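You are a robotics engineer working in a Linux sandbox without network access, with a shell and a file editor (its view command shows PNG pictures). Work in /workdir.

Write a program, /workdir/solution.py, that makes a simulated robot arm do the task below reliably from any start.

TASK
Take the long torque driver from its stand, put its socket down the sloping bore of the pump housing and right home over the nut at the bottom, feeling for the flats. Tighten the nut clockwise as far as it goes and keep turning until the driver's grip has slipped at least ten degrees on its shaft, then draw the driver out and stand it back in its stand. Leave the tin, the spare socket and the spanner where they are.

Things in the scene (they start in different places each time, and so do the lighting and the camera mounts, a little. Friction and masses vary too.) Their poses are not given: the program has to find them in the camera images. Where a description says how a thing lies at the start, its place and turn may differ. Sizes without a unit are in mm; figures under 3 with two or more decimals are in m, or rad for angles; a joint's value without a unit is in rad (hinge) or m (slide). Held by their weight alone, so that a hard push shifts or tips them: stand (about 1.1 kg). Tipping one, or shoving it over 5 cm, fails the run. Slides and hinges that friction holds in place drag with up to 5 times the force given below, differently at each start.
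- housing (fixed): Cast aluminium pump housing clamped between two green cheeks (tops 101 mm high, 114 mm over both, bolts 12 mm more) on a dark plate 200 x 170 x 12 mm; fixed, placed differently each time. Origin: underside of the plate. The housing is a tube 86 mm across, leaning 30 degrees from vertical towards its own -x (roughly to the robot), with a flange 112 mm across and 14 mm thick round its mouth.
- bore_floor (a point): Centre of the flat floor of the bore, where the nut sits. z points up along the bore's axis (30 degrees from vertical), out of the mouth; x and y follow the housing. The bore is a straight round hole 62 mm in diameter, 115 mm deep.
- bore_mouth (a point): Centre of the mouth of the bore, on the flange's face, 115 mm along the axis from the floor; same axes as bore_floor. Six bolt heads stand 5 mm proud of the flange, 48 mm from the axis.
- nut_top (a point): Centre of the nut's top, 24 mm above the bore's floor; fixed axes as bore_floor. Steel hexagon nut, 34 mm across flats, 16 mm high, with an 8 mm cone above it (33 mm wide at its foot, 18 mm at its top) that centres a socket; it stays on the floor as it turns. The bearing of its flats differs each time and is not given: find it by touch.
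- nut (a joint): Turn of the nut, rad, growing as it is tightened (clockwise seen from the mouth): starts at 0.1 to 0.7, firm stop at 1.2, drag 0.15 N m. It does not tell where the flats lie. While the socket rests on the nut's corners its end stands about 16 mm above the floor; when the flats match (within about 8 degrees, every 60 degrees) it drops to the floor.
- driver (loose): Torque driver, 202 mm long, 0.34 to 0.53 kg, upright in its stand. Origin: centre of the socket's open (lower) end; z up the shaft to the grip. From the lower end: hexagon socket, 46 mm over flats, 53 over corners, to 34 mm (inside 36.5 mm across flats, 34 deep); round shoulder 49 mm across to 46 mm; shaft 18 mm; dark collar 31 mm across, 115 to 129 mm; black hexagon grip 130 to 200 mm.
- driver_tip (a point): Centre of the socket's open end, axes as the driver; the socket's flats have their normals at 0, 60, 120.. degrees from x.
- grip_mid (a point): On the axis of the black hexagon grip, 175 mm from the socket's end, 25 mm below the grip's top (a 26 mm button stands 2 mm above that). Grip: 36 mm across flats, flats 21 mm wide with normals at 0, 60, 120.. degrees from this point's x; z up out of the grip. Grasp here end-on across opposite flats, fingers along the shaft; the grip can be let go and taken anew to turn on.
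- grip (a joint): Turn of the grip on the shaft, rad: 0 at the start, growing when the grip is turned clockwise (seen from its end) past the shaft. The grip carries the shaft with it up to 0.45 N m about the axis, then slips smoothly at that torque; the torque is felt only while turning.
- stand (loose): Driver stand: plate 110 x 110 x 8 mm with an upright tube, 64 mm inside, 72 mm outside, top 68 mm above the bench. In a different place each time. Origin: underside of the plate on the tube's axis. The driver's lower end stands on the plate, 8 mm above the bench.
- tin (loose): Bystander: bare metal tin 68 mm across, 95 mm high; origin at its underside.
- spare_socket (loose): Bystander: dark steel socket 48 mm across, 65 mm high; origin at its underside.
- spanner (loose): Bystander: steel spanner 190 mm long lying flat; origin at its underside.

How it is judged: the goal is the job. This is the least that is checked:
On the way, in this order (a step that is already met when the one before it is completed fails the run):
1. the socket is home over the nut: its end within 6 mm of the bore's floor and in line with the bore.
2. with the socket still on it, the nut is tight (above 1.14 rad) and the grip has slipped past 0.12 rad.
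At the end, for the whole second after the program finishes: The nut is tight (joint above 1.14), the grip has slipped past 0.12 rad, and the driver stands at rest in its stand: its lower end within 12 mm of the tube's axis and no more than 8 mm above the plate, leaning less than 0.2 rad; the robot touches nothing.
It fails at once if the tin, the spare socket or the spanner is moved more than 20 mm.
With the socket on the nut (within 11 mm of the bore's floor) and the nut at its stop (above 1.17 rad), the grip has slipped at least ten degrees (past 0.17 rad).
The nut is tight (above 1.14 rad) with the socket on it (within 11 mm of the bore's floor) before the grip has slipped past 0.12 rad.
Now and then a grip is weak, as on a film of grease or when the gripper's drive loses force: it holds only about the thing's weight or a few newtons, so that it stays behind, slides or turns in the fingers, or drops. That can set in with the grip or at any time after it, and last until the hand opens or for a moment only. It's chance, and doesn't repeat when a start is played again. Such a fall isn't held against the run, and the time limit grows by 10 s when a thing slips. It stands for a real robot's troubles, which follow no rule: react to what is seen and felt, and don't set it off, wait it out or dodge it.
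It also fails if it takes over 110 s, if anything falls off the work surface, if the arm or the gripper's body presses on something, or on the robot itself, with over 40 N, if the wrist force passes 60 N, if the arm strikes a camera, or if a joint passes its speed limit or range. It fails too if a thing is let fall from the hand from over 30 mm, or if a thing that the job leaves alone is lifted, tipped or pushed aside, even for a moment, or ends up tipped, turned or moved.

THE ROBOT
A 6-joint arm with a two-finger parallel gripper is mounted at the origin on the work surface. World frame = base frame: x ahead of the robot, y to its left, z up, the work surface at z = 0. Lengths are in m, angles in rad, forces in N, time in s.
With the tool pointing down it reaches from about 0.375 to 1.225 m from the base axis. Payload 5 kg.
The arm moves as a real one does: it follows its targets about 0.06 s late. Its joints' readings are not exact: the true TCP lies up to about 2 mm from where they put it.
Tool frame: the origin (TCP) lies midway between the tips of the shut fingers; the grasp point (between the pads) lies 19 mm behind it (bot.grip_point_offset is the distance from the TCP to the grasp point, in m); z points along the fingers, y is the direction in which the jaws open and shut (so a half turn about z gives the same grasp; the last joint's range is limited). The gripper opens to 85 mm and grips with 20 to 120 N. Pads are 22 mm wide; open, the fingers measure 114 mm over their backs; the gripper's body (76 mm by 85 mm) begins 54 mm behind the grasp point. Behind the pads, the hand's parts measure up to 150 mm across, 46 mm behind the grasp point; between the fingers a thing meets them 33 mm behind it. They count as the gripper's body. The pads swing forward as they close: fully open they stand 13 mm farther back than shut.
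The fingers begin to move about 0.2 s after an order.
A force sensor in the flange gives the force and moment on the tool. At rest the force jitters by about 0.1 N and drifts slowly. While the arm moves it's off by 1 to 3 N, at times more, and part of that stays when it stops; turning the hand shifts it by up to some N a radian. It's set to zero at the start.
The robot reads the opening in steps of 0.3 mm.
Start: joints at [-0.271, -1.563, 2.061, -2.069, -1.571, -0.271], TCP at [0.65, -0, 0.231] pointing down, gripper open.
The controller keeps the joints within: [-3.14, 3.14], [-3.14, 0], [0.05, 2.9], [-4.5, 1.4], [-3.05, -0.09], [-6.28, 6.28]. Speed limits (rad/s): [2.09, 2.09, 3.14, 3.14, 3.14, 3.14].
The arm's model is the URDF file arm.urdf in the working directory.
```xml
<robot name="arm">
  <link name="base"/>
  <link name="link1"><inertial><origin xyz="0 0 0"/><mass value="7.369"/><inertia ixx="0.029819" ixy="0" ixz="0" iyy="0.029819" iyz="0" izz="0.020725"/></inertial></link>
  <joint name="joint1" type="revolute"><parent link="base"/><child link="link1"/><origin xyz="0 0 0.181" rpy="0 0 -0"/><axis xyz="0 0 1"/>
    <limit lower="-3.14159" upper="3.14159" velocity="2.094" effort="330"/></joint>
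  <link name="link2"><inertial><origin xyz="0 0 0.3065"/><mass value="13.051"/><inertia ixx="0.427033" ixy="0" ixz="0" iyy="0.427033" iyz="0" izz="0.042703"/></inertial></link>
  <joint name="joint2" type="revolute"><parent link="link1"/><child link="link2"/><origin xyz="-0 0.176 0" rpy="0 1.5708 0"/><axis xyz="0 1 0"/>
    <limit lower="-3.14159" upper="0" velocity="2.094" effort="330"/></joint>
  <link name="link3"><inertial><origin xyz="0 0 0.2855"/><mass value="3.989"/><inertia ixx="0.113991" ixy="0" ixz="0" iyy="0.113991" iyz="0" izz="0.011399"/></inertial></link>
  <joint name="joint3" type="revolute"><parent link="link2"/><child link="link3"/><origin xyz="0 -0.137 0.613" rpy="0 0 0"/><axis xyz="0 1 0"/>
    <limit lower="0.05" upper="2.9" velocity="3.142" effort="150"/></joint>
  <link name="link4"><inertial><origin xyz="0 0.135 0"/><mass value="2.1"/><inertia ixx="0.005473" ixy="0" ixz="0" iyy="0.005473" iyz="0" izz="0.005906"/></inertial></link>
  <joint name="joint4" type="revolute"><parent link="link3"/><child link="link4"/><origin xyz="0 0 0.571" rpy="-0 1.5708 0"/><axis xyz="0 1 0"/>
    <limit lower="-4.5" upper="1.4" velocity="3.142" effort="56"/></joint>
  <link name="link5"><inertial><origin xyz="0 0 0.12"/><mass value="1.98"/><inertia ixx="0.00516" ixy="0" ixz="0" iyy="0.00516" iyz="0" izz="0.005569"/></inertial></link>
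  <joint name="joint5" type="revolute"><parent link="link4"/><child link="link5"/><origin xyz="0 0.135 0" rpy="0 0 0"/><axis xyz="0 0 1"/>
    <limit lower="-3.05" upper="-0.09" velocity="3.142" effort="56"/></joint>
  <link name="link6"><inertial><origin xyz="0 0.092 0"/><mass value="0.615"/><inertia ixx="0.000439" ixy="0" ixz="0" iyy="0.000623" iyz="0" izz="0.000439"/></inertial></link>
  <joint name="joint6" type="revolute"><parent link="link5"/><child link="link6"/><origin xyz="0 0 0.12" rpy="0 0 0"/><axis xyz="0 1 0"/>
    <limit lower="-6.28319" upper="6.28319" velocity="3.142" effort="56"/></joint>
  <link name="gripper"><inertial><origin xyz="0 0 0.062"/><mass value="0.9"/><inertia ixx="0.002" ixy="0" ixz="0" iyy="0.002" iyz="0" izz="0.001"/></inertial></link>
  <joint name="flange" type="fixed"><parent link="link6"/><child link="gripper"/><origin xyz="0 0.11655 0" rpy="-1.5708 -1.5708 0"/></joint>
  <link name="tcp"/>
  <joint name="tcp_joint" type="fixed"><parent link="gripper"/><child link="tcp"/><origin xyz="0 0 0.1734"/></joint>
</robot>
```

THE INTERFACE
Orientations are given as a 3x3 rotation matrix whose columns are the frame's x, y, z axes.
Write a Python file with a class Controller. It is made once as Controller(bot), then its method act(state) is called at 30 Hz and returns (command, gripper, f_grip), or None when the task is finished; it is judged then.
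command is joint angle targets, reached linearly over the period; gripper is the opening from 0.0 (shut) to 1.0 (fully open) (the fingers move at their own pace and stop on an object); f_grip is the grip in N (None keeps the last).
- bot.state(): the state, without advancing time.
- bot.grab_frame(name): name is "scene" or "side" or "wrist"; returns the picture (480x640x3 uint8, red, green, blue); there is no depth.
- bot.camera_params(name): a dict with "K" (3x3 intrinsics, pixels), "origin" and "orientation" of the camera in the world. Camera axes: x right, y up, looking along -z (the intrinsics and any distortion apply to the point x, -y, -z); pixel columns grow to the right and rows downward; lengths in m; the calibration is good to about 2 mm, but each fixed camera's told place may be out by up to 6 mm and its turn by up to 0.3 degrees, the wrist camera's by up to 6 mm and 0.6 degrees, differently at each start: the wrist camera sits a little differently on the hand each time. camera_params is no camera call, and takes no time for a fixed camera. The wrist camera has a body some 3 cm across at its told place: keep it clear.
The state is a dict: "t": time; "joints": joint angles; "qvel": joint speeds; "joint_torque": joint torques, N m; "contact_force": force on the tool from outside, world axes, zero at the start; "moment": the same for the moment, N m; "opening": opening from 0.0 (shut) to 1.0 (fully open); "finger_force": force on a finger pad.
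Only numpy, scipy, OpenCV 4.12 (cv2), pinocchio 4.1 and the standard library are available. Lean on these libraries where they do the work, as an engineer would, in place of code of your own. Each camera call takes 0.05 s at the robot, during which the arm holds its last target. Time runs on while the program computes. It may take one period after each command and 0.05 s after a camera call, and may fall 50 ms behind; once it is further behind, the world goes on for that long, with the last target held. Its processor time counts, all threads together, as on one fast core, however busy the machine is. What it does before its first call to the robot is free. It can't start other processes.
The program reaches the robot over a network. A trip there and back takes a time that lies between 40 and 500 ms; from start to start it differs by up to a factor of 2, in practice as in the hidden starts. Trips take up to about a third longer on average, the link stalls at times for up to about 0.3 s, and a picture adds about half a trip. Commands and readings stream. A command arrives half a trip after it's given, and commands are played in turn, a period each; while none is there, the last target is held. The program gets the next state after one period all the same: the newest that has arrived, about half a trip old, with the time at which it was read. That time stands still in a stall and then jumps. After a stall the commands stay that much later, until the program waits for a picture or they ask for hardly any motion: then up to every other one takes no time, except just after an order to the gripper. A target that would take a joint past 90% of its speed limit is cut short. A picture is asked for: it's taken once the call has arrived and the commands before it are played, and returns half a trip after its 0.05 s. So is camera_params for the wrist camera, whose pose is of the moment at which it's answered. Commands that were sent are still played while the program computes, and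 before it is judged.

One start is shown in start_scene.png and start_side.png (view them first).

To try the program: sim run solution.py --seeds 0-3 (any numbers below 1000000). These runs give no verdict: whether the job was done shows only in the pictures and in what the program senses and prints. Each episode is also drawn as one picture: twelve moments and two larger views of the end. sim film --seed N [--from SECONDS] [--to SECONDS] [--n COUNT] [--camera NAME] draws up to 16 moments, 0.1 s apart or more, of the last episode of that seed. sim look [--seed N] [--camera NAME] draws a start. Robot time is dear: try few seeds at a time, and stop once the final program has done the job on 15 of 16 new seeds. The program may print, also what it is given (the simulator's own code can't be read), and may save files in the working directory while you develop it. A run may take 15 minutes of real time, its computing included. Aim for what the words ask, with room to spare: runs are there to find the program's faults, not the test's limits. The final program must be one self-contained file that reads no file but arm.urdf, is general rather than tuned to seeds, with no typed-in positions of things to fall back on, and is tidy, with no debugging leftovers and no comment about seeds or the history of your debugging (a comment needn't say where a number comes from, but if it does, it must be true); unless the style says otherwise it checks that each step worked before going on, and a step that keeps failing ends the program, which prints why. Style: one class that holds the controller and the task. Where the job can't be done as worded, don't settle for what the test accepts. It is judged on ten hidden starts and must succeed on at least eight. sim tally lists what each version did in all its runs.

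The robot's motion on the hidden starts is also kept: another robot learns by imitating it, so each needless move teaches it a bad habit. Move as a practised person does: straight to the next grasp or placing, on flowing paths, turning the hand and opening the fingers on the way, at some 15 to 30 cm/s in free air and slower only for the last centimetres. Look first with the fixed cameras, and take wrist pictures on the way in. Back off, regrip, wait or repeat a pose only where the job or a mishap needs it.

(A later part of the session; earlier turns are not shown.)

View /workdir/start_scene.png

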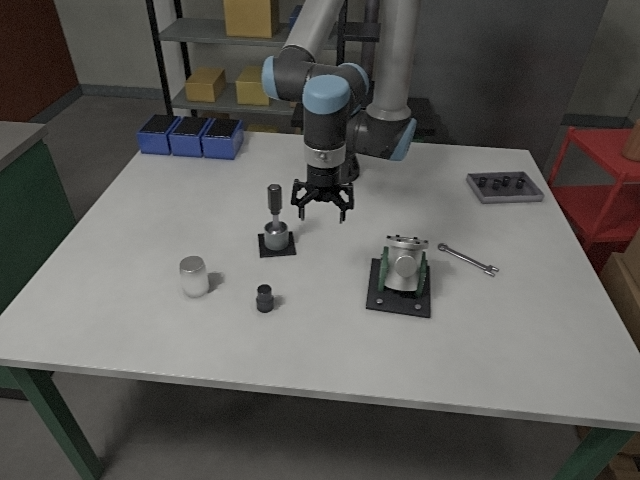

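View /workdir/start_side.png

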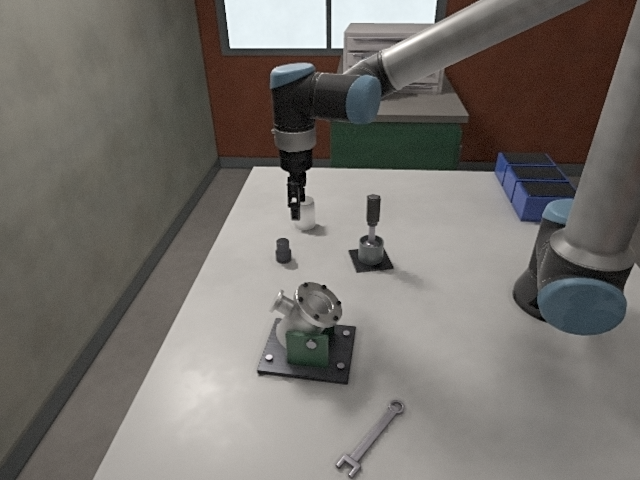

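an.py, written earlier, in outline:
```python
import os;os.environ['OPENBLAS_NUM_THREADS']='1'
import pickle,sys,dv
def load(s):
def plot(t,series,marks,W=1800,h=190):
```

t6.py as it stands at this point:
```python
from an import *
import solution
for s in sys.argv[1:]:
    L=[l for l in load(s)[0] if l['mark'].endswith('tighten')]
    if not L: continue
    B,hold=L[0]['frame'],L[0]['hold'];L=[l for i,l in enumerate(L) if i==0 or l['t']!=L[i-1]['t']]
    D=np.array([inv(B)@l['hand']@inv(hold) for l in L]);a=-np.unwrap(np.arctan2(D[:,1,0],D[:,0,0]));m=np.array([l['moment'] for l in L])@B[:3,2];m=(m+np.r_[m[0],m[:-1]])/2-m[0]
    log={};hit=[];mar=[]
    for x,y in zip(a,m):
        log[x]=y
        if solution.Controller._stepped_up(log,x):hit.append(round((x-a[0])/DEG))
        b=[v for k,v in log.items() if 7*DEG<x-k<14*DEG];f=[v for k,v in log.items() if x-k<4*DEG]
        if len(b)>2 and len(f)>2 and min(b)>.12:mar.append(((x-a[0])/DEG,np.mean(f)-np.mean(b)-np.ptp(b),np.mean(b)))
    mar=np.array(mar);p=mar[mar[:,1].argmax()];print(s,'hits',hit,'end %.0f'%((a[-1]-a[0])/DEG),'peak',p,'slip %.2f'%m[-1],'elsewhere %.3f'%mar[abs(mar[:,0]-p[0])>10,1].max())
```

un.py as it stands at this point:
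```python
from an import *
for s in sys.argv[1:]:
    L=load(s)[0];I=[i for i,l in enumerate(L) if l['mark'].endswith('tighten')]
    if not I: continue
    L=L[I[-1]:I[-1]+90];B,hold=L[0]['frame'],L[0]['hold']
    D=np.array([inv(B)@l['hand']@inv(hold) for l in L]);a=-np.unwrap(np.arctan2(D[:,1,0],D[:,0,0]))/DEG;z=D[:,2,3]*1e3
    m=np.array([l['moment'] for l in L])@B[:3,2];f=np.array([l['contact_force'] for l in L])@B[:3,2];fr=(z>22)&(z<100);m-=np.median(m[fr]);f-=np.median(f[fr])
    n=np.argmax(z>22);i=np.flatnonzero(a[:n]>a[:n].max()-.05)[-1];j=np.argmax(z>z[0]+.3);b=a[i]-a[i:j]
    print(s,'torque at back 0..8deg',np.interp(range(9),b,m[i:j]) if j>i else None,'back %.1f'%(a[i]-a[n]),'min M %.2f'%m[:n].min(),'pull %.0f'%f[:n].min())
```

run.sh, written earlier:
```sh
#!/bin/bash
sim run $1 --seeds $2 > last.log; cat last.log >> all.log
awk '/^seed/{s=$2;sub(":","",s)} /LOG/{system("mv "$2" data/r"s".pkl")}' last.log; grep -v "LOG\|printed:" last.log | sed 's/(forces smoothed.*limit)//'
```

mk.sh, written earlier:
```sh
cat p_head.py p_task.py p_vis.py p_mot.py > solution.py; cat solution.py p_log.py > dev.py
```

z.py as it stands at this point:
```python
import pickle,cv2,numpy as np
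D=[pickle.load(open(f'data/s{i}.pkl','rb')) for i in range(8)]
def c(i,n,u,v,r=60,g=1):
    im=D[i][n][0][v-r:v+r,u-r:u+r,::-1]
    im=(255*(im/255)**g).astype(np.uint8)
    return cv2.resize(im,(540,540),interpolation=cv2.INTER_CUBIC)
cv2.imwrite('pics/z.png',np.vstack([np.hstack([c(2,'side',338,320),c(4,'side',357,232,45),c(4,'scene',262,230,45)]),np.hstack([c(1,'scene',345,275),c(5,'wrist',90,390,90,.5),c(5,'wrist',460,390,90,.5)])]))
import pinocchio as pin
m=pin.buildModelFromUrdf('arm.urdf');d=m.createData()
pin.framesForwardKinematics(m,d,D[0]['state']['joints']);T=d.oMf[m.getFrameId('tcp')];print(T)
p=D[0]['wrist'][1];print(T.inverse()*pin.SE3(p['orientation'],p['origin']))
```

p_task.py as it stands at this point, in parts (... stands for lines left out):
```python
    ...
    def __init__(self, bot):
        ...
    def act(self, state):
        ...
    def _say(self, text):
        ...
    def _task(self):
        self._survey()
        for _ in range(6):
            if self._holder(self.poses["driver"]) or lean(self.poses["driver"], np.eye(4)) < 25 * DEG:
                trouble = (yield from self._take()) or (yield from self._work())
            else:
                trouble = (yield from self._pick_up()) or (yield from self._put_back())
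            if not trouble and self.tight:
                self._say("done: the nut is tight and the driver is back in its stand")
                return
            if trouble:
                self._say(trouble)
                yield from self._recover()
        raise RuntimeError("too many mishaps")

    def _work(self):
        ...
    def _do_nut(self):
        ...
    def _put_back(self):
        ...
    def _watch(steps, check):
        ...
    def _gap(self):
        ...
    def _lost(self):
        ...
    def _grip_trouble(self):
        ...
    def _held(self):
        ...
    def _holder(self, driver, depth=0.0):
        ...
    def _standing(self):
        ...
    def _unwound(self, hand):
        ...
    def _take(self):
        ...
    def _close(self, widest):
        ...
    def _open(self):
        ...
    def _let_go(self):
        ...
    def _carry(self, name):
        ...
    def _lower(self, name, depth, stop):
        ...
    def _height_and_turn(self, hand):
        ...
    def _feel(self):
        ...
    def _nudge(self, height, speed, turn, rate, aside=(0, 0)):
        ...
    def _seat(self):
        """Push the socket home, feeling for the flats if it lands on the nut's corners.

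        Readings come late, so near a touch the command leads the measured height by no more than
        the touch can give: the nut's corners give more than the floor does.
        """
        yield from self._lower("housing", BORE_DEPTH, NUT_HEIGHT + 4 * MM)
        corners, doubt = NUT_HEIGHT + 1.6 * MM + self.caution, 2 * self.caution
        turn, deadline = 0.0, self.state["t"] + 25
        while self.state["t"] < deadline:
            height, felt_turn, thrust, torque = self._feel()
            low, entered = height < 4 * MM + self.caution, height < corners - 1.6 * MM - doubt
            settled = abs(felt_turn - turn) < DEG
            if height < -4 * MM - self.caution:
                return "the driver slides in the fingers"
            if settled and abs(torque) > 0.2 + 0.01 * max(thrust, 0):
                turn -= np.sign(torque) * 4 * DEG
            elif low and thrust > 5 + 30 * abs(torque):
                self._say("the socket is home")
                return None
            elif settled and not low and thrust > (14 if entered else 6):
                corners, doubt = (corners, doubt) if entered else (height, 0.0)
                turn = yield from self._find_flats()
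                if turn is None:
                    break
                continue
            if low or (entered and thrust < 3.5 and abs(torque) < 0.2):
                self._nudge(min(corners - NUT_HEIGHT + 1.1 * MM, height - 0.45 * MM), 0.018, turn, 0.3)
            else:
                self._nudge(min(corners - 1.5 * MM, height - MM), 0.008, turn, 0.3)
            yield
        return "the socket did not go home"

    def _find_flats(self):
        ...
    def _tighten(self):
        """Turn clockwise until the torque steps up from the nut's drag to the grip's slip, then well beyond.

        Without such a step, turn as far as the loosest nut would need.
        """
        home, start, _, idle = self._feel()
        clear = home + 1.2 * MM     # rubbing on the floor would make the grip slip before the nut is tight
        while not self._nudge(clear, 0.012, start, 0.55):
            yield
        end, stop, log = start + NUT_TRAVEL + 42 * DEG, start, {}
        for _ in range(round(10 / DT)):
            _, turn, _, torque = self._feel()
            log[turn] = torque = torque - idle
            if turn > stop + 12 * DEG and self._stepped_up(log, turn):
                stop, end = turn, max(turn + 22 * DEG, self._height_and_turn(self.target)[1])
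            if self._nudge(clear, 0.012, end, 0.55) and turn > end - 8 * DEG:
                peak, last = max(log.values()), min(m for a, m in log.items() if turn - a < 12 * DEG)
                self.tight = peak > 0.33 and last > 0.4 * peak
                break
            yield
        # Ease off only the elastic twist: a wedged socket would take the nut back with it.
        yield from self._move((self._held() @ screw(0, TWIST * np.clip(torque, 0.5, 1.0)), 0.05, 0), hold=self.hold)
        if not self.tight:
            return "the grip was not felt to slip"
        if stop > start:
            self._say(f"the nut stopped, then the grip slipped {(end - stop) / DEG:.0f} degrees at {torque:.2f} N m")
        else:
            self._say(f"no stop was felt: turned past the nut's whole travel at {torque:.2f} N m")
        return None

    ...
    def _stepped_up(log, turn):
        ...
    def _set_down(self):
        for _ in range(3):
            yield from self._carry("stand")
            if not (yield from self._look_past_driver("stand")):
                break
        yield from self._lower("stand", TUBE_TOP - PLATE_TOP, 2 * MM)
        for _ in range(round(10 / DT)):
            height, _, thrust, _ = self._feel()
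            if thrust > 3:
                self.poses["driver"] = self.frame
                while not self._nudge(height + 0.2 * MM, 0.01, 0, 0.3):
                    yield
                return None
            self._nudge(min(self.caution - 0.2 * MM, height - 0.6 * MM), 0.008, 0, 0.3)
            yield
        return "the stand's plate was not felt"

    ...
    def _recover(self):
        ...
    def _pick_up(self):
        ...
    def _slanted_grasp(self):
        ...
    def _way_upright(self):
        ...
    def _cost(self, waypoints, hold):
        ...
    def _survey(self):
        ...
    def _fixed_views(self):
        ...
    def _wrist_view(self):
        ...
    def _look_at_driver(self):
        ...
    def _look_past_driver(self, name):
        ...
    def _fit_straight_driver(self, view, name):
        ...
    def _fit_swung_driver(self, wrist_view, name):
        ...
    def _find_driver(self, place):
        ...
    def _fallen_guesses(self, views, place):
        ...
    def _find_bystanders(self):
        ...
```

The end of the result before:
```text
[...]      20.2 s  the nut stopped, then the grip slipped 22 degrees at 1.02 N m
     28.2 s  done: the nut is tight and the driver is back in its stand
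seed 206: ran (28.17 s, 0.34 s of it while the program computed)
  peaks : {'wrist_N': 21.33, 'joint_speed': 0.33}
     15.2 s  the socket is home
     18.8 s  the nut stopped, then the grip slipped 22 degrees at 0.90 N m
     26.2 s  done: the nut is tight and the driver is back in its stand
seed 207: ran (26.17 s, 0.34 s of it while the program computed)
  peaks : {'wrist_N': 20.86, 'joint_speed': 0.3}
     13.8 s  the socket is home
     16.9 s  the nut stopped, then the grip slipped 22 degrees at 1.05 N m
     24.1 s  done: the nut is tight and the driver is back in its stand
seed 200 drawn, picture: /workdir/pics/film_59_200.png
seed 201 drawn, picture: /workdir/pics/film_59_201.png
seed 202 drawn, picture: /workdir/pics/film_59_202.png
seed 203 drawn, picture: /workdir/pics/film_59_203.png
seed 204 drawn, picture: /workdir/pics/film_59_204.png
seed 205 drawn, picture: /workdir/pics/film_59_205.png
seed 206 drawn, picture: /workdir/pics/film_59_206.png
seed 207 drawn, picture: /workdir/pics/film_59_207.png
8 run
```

```bash
cd /workdir; ./run.sh solution.py 208-215 | grep -v drawn; python3 - <<'E'
import cv2,glob,numpy as np,dv
ims=[]
for s in range(200,216):
    im=cv2.imread(glob.glob(f'pics/film_*_{s}.png')[0]);a=im[50:180,40:260];b=im[500:630,940:1160]
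    t=np.vstack([np.hstack([a,b]),cv2.resize(im[675:],(440,165),interpolation=cv2.INTER_AREA)]);cv2.putText(t,str(s),(2,14),0,.5,(0,255,255));ims.append(t)
dv.sheet(ims,4,'pics/z.png')
E
sim tally | tail -8
```

View /workdir/pics/z.png

```text
seed 208: ran (26.32 s, 0.31 s of it while the program computed)
  peaks : {'wrist_N': 32.72, 'joint_speed': 0.31}
     13.5 s  the socket is home
     17.3 s  no stop was felt: turned past the nut's whole travel at 0.69 N m
     24.3 s  done: the nut is tight and the driver is back in its stand
seed 209: ran (27.7 s, 0.3 s of it while the program computed)
  peaks : {'wrist_N': 30.83, 'joint_speed': 0.33}
     15.1 s  the socket is home
     18.4 s  the nut stopped, then the grip slipped 22 degrees at 1.05 N m
     25.7 s  done: the nut is tight and the driver is back in its stand
seed 210: ran (28.17 s, 0.31 s of it while the program computed)
  peaks : {'wrist_N': 23.66, 'joint_speed': 0.29}
     15.6 s  the socket is home
     18.3 s  the nut stopped, then the grip slipped 22 degrees at 0.64 N m
     26.0 s  done: the nut is tight and the driver is back in its stand
seed 211: ran (25.68 s, 0.29 s of it while the program computed)
  peaks : {'wrist_N': 22.83, 'joint_speed': 0.28}
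     13.6 s  the socket is home
     16.5 s  the nut stopped, then the grip slipped 22 degrees at 0.94 N m
     23.6 s  done: the nut is tight and the driver is back in its stand
seed 212: ran (28.32 s, 0.33 s of it while the program computed)
  peaks : {'wrist_N': 23.91, 'joint_speed': 0.29}
     15.7 s  the socket is home
     19.0 s  the nut stopped, then the grip slipped 22 degrees at 0.97 N m
     26.3 s  done: the nut is tight and the driver is back in its stand
seed 213: ran (27.97 s, 0.33 s of it while the program computed)
  peaks : {'wrist_N': 30.61, 'joint_speed': 0.36}
     15.0 s  the socket is home
     18.4 s  the nut stopped, then the grip slipped 22 degrees at 0.97 N m
     25.8 s  done: the nut is tight and the driver is back in its stand
seed 214: ran (25.89 s, 0.31 s of it while the program computed)
  peaks : {'wrist_N': 27.59, 'joint_speed': 0.31}
     13.6 s  the socket is home
     16.6 s  the nut stopped, then the grip slipped 22 degrees at 0.98 N m
     23.7 s  done: the nut is tight and the driver is back in its stand
seed 215: ran (26.62 s, 0.29 s of it while the program computed)
  peaks : {'wrist_N': 20.03, 'joint_speed': 0.29}
     14.2 s  the socket is home
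     17.5 s  the nut stopped, then the grip slipped 22 degrees at 1.15 N m
     24.7 s  done: the nut is tight and the driver is back in its stand
8 run
version 15, inj_d.py: 1 runs, on seeds 17; peak wrist force 23 N, highest fall 136 mm, largest shift of a thing to be left alone 0 mm
version 16, off_x.py: 1 runs, on seeds 20; peak wrist force 22 N, highest fall 0 mm, largest shift of a thing to be left alone 0 mm
version 17, off_y.py: 1 runs, on seeds 14; peak wrist force 31 N, highest fall 0 mm, largest shift of a thing to be left alone 0 mm
version 18, inj_f.py: 1 runs, on seeds 21; peak wrist force 18 N, highest fall 72 mm, largest shift of a thing to be left alone 0 mm
version 19, swing.py: 1 runs, on seeds 22; peak wrist force 14 N, highest fall 0 mm, largest shift of a thing to be left alone 0 mm
version 20, dev.py: 8 runs, on seeds 100-107; peak wrist force 31 N, highest fall 10 mm, largest shift of a thing to be left alone 0 mm
version 21, dev.py: 4 runs, on seeds 104-107; peak wrist force 29 N, highest fall 0 mm, largest shift of a thing to be left alone 0 mm
version 22, solution.py as it stands: 16 runs, on seeds 200-215; peak wrist force 33 N, highest fall 0 mm, largest shift of a thing to be left alone 0 mm
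```

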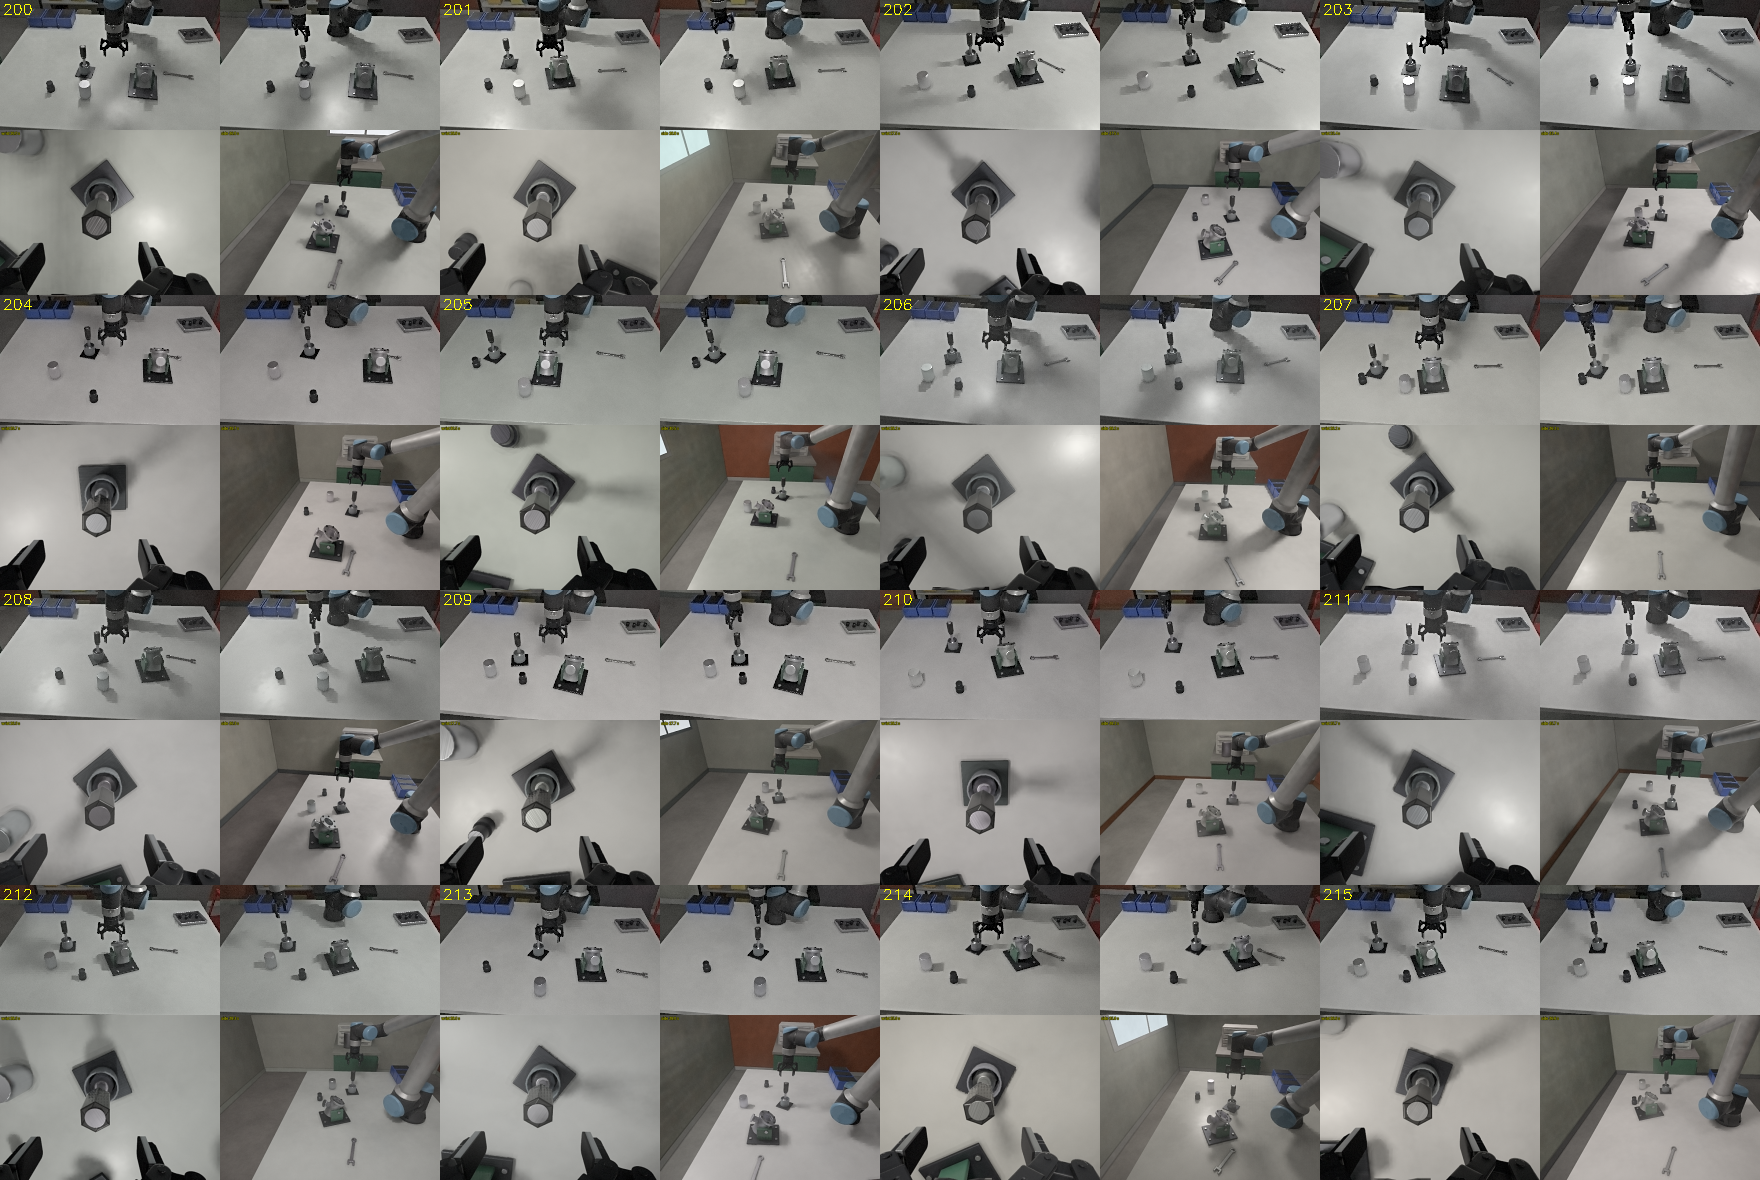

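```bash
cd /workdir; python3 - <<'E'
from an import *
for s in range(100,104):
    L,F,V=load(s);S=[l for l in L if l['mark'].endswith('set_down')];B,h=S[0]['frame'],S[0]['hold']
    print(s,'dur %.1f'%(S[-1]['t']-S[0]['t']),'last z %.1f'%((inv(B)@S[-1]['hand']@inv(h))[2,3]*1e3),'hold',h[2,3],'min ff',min(l['finger_force'] for l in L if 'watch' in l['mark']))
L=load(102)[0]
for l in [l for l in L if 19.3<l['t']<23.3][::4]:print(l['t'],l['mark'][-20:],'%.1f'%(l['hand'][2,3]*1e3),l['contact_force'][2].round(1),round(l['opening']*85,1),round(l['finger_force']))
E
./run.sh dev.py 208 | grep -v "fit \|drawn"; python3 t6.py 208; python3 un.py 208; sim tally | head -14 | cut -c1-170
```

```text
100 dur 0.5 last z 0.6 hold 0.16033467814871005 min ff 79.43784420378506
101 dur 0.5 last z 0.9 hold 0.1600019225255619 min ff 79.22450423240662
102 dur 1.8 last z 14.6 hold 0.16000059909152903 min ff 79.44416496902704
103 dur 0.8 last z 0.6 hold 0.1599991329142763 min ff 69.27914173342288
19.425 /set_down/lower/move 267.2 -3.5 35.1 83
19.5333 /set_down/lower/move 267.2 -3.4 35.1 83
19.6583 /set_down/lower/move 267.2 -3.4 35.1 83
19.8 /set_down/lower/move 264.4 -2.2 35.1 83
19.9083 /set_down/lower/move 256.1 -1.8 35.1 83
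20.0833 /set_down/lower/move 234.6 -3.9 35.1 83
20.15 /set_down/lower/move 227.4 -3.7 35.1 83
20.2667 /set_down/lower/move 214.8 -3.0 35.1 83
20.4667 /set_down/lower/move 193.1 -3.3 35.1 83
20.5833 _back/watch/set_down 187.5 0.0 35.1 83
20.7417 _back/watch/set_down 178.1 -4.0 35.1 83
20.8333 _back/watch/set_down 175.4 -3.9 35.1 83
21.0083 _back/watch/set_down 170.4 -3.5 35.1 83
21.15 _back/watch/set_down 169.9 -3.5 35.1 83
21.2583 _back/watch/set_down 171.2 -3.5 35.1 83
21.4 _back/watch/set_down 172.6 -4.3 35.1 83
21.55 _back/watch/set_down 174.1 -3.7 35.1 83
21.6917 _back/watch/set_down 175.5 -4.2 35.1 83
21.8083 _back/watch/set_down 176.7 -4.0 35.1 83
21.95 _back/watch/set_down 178.1 -3.8 35.1 83
22.05 _back/watch/set_down 179.1 -4.5 35.1 83
22.225 _back/watch/set_down 180.8 -4.2 35.1 83
22.3167 _back/watch/set_down 181.8 -4.3 35.1 83
22.4833 ut_back/let_go/until 183.4 -3.9 35.1 83
22.6167 ut_back/let_go/until 184.8 -4.2 35.1 83
22.75 ut_back/let_go/until 186.1 -3.8 35.1 83
22.8333 ut_back/let_go/until 186.9 -4.2 35.1 83
23.0083 ut_back/let_go/until 187.4 -3.1 35.7 42
23.1583 put_back/let_go/move 187.7 -0.6 56.8 0
23.25 put_back/let_go/move 187.7 -0.2 69.9 0
seed 208: ran (26.32 s, 0.31 s of it while the program computed)
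  peaks : {'wrist_N': 32.72, 'joint_speed': 0.31}
      flats [17.591  0.002  7.13   0.004] [16.948  9.782  3.532  0.006] 18
     13.5 s  the socket is home
     17.3 s  no stop was felt: turned past the nut's whole travel at 0.69 N m
     24.3 s  done: the nut is tight and the driver is back in its stand
1 run
208 hits [] end 97 peak [75.9   0.01  0.68] slip 0.69 elsewhere -0.005
208 torque at back 0..8deg [ 0.67 -0.09 -0.02 -0.02 -0.02 -0.02 -0.02 -0.02 -0.02] back 1.2 min M -0.10 pull -10
versions 1-11: 31 runs
version 12, inj_d.py: 1 runs, on seeds 17; peak wrist force 23 N, highest fall 164 mm, largest shift of a thing to be left alone 0 mm
version 13, inj_a.py: 1 runs, on seeds 18; peak wrist force 21 N, highest fall 0 mm, largest shift of a thing to be left alone 0 mm
version 14, inj_e.py: 1 runs, on seeds 19; peak wrist force 17 N, highest fall 14 mm, largest shift of a thing to be left alone 0 mm
version 15, inj_d.py: 1 runs, on seeds 17; peak wrist force 23 N, highest fall 136 mm, largest shift of a thing to be left alone 0 mm
version 16, off_x.py: 1 runs, on seeds 20; peak wrist force 22 N, highest fall 0 mm, largest shift of a thing to be left alone 0 mm
version 17, off_y.py: 1 runs, on seeds 14; peak wrist force 31 N, highest fall 0 mm, largest shift of a thing to be left alone 0 mm
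version 18, inj_f.py: 1 runs, on seeds 21; peak wrist force 18 N, highest fall 72 mm, largest shift of a thing to be left alone 0 mm
version 19, swing.py: 1 runs, on seeds 22; peak wrist force 14 N, highest fall 0 mm, largest shift of a thing to be left alone 0 mm
version 20, dev.py: 8 runs, on seeds 100-107; peak wrist force 31 N, highest fall 10 mm, largest shift of a thing to be left alone 0 mm
version 21, dev.py: 4 runs, on seeds 104-107; peak wrist force 29 N, highest fall 0 mm, largest shift of a thing to be left alone 0 mm
version 22, solution.py as it stands: 16 runs, on seeds 200-215; peak wrist force 33 N, highest fall 0 mm, largest shift of a thing to be left alone 0 mm
version 23, dev.py: 1 runs, on seeds 208; peak wrist force 33 N, highest fall 0 mm, largest shift of a thing to be left alone 0 mm
```

```bash
cd /workdir; python3 an.py 208 10.2 18.5; python3 - <<'E'
from an import *
ims=[]
for s in (208,10,9):
    F=load(s)[1]
    for f in F[2:4]:
        v=SimpleNamespace(**f['views'][0]);ims.append(dv.overlay(c,v,{},apply(f['poses']['held driver'],np.array([0,0,.04])),70,480,.6))
dv.sheet(ims[::2]+ims[1::2],3,'pics/z.png')
E
```

View /workdir/pics/p.png

View /workdir/pics/z.png

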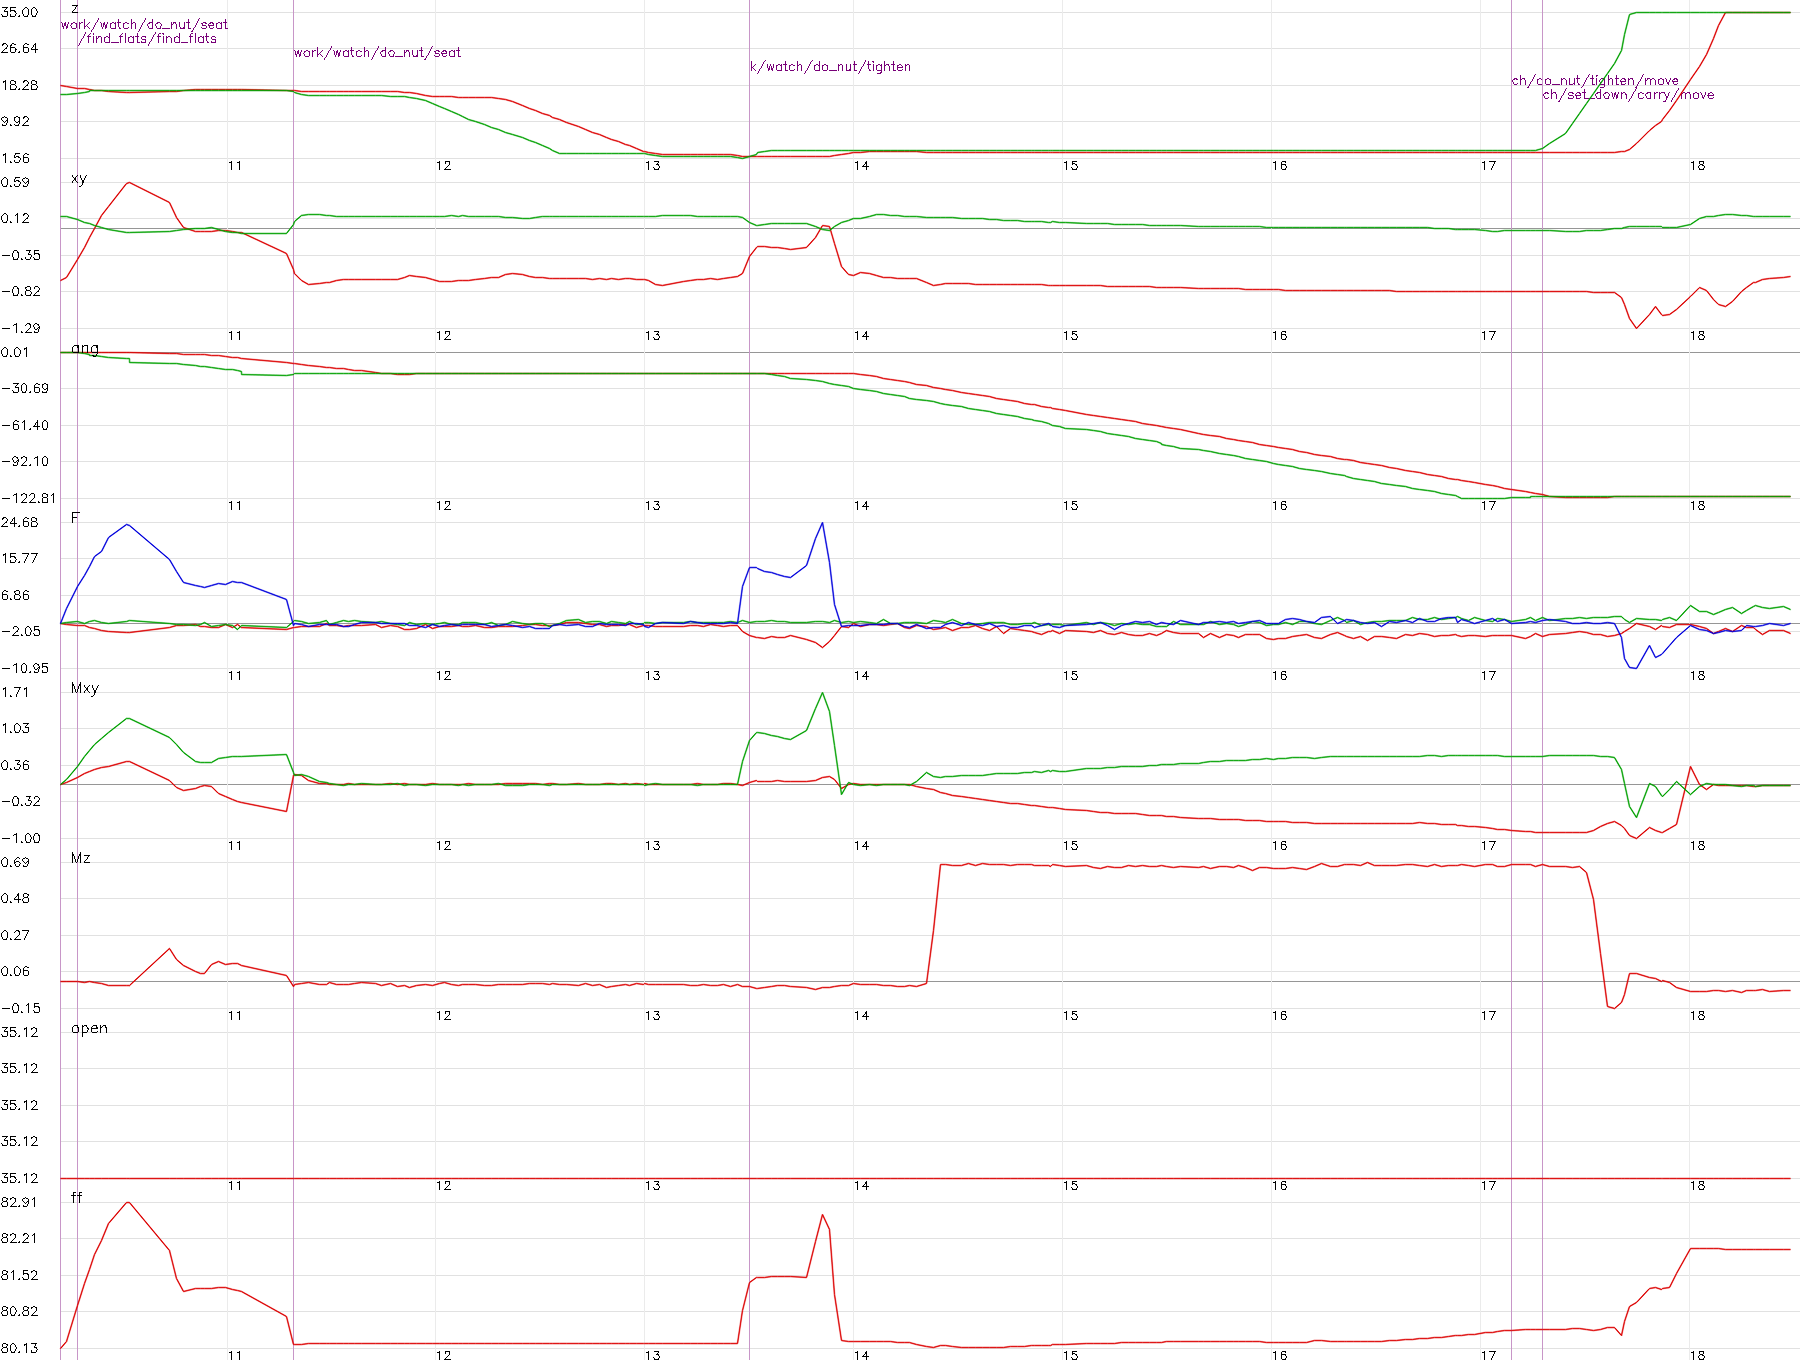

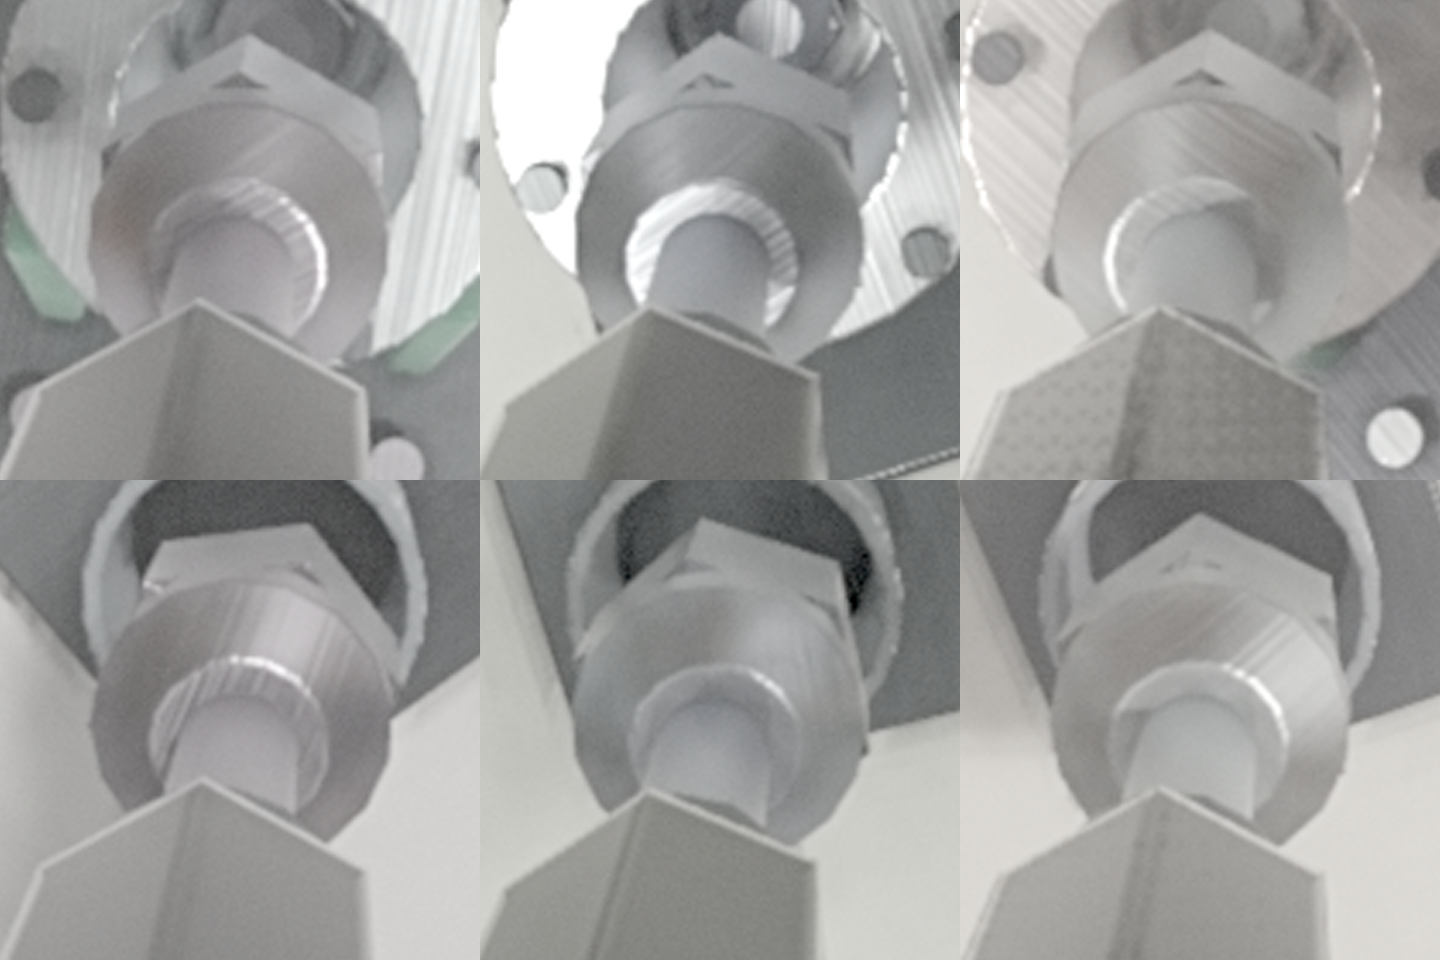

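```bash
cd /workdir; python3 - <<'E'
s=open('p_task.py').read()
def rep(a,b):
    global s
    assert a in s,a
    s=s.replace(a,b)
rep('''            if thrust > 3:
''','''            if thrust > (3 if height < 2.5 * MM + 2 * self.caution else JOLT):
''')
rep("elif settled and not low and thrust > (14 if entered else 6):","elif settled and not low and thrust > (JOLT if entered or height > corners + 3 * MM else 6):")
rep('"done: the nut is tight and the driver is back in its stand"','"done: the driver is back in its stand"')
rep('''f"no stop was felt: turned past the nut's whole travel at {torque:.2f} N m"''','''f"turned past the nut's whole travel at {torque:.2f} N m, but felt no stop to confirm it"''')
open('p_task.py','w').write(s)
s=open('p_head.py').read()
rep("TWIST = ","JOLT = 14.0                                             # N: more thrust than motion or rubbing gives\nTWIST = ")
open('p_head.py','w').write(s)
E
sh mk.sh; sed 's/start + NUT_TRAVEL + 42 \* DEG/start + 42 * DEG/' dev.py > short.py; ./run.sh short.py 208 | grep -v "fit \|drawn"; python3 - <<'E'
from an import *
ims=[]
for f in load(208)[1][2:4]:
    v=SimpleNamespace(**f['views'][0]);ims.append(dv.overlay(c,v,{},apply(f['poses']['held driver'],np.array([0,0,.04])),70,480,.6))
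dv.sheet(ims,2,'pics/z.png')
E
```

View /workdir/pics/z.png

```text
seed 208: ran (24.16 s, 0.28 s of it while the program computed)
  peaks : {'wrist_N': 25.09, 'joint_speed': 0.31}
      flats [17.389  0.     9.475  0.002] [16.806  9.782  0.362 -0.013] 18
     13.5 s  the socket is home
     15.3 s  turned past the nut's whole travel at 0.69 N m, but felt no stop to confirm it
     22.2 s  done: the driver is back in its stand
1 run
```

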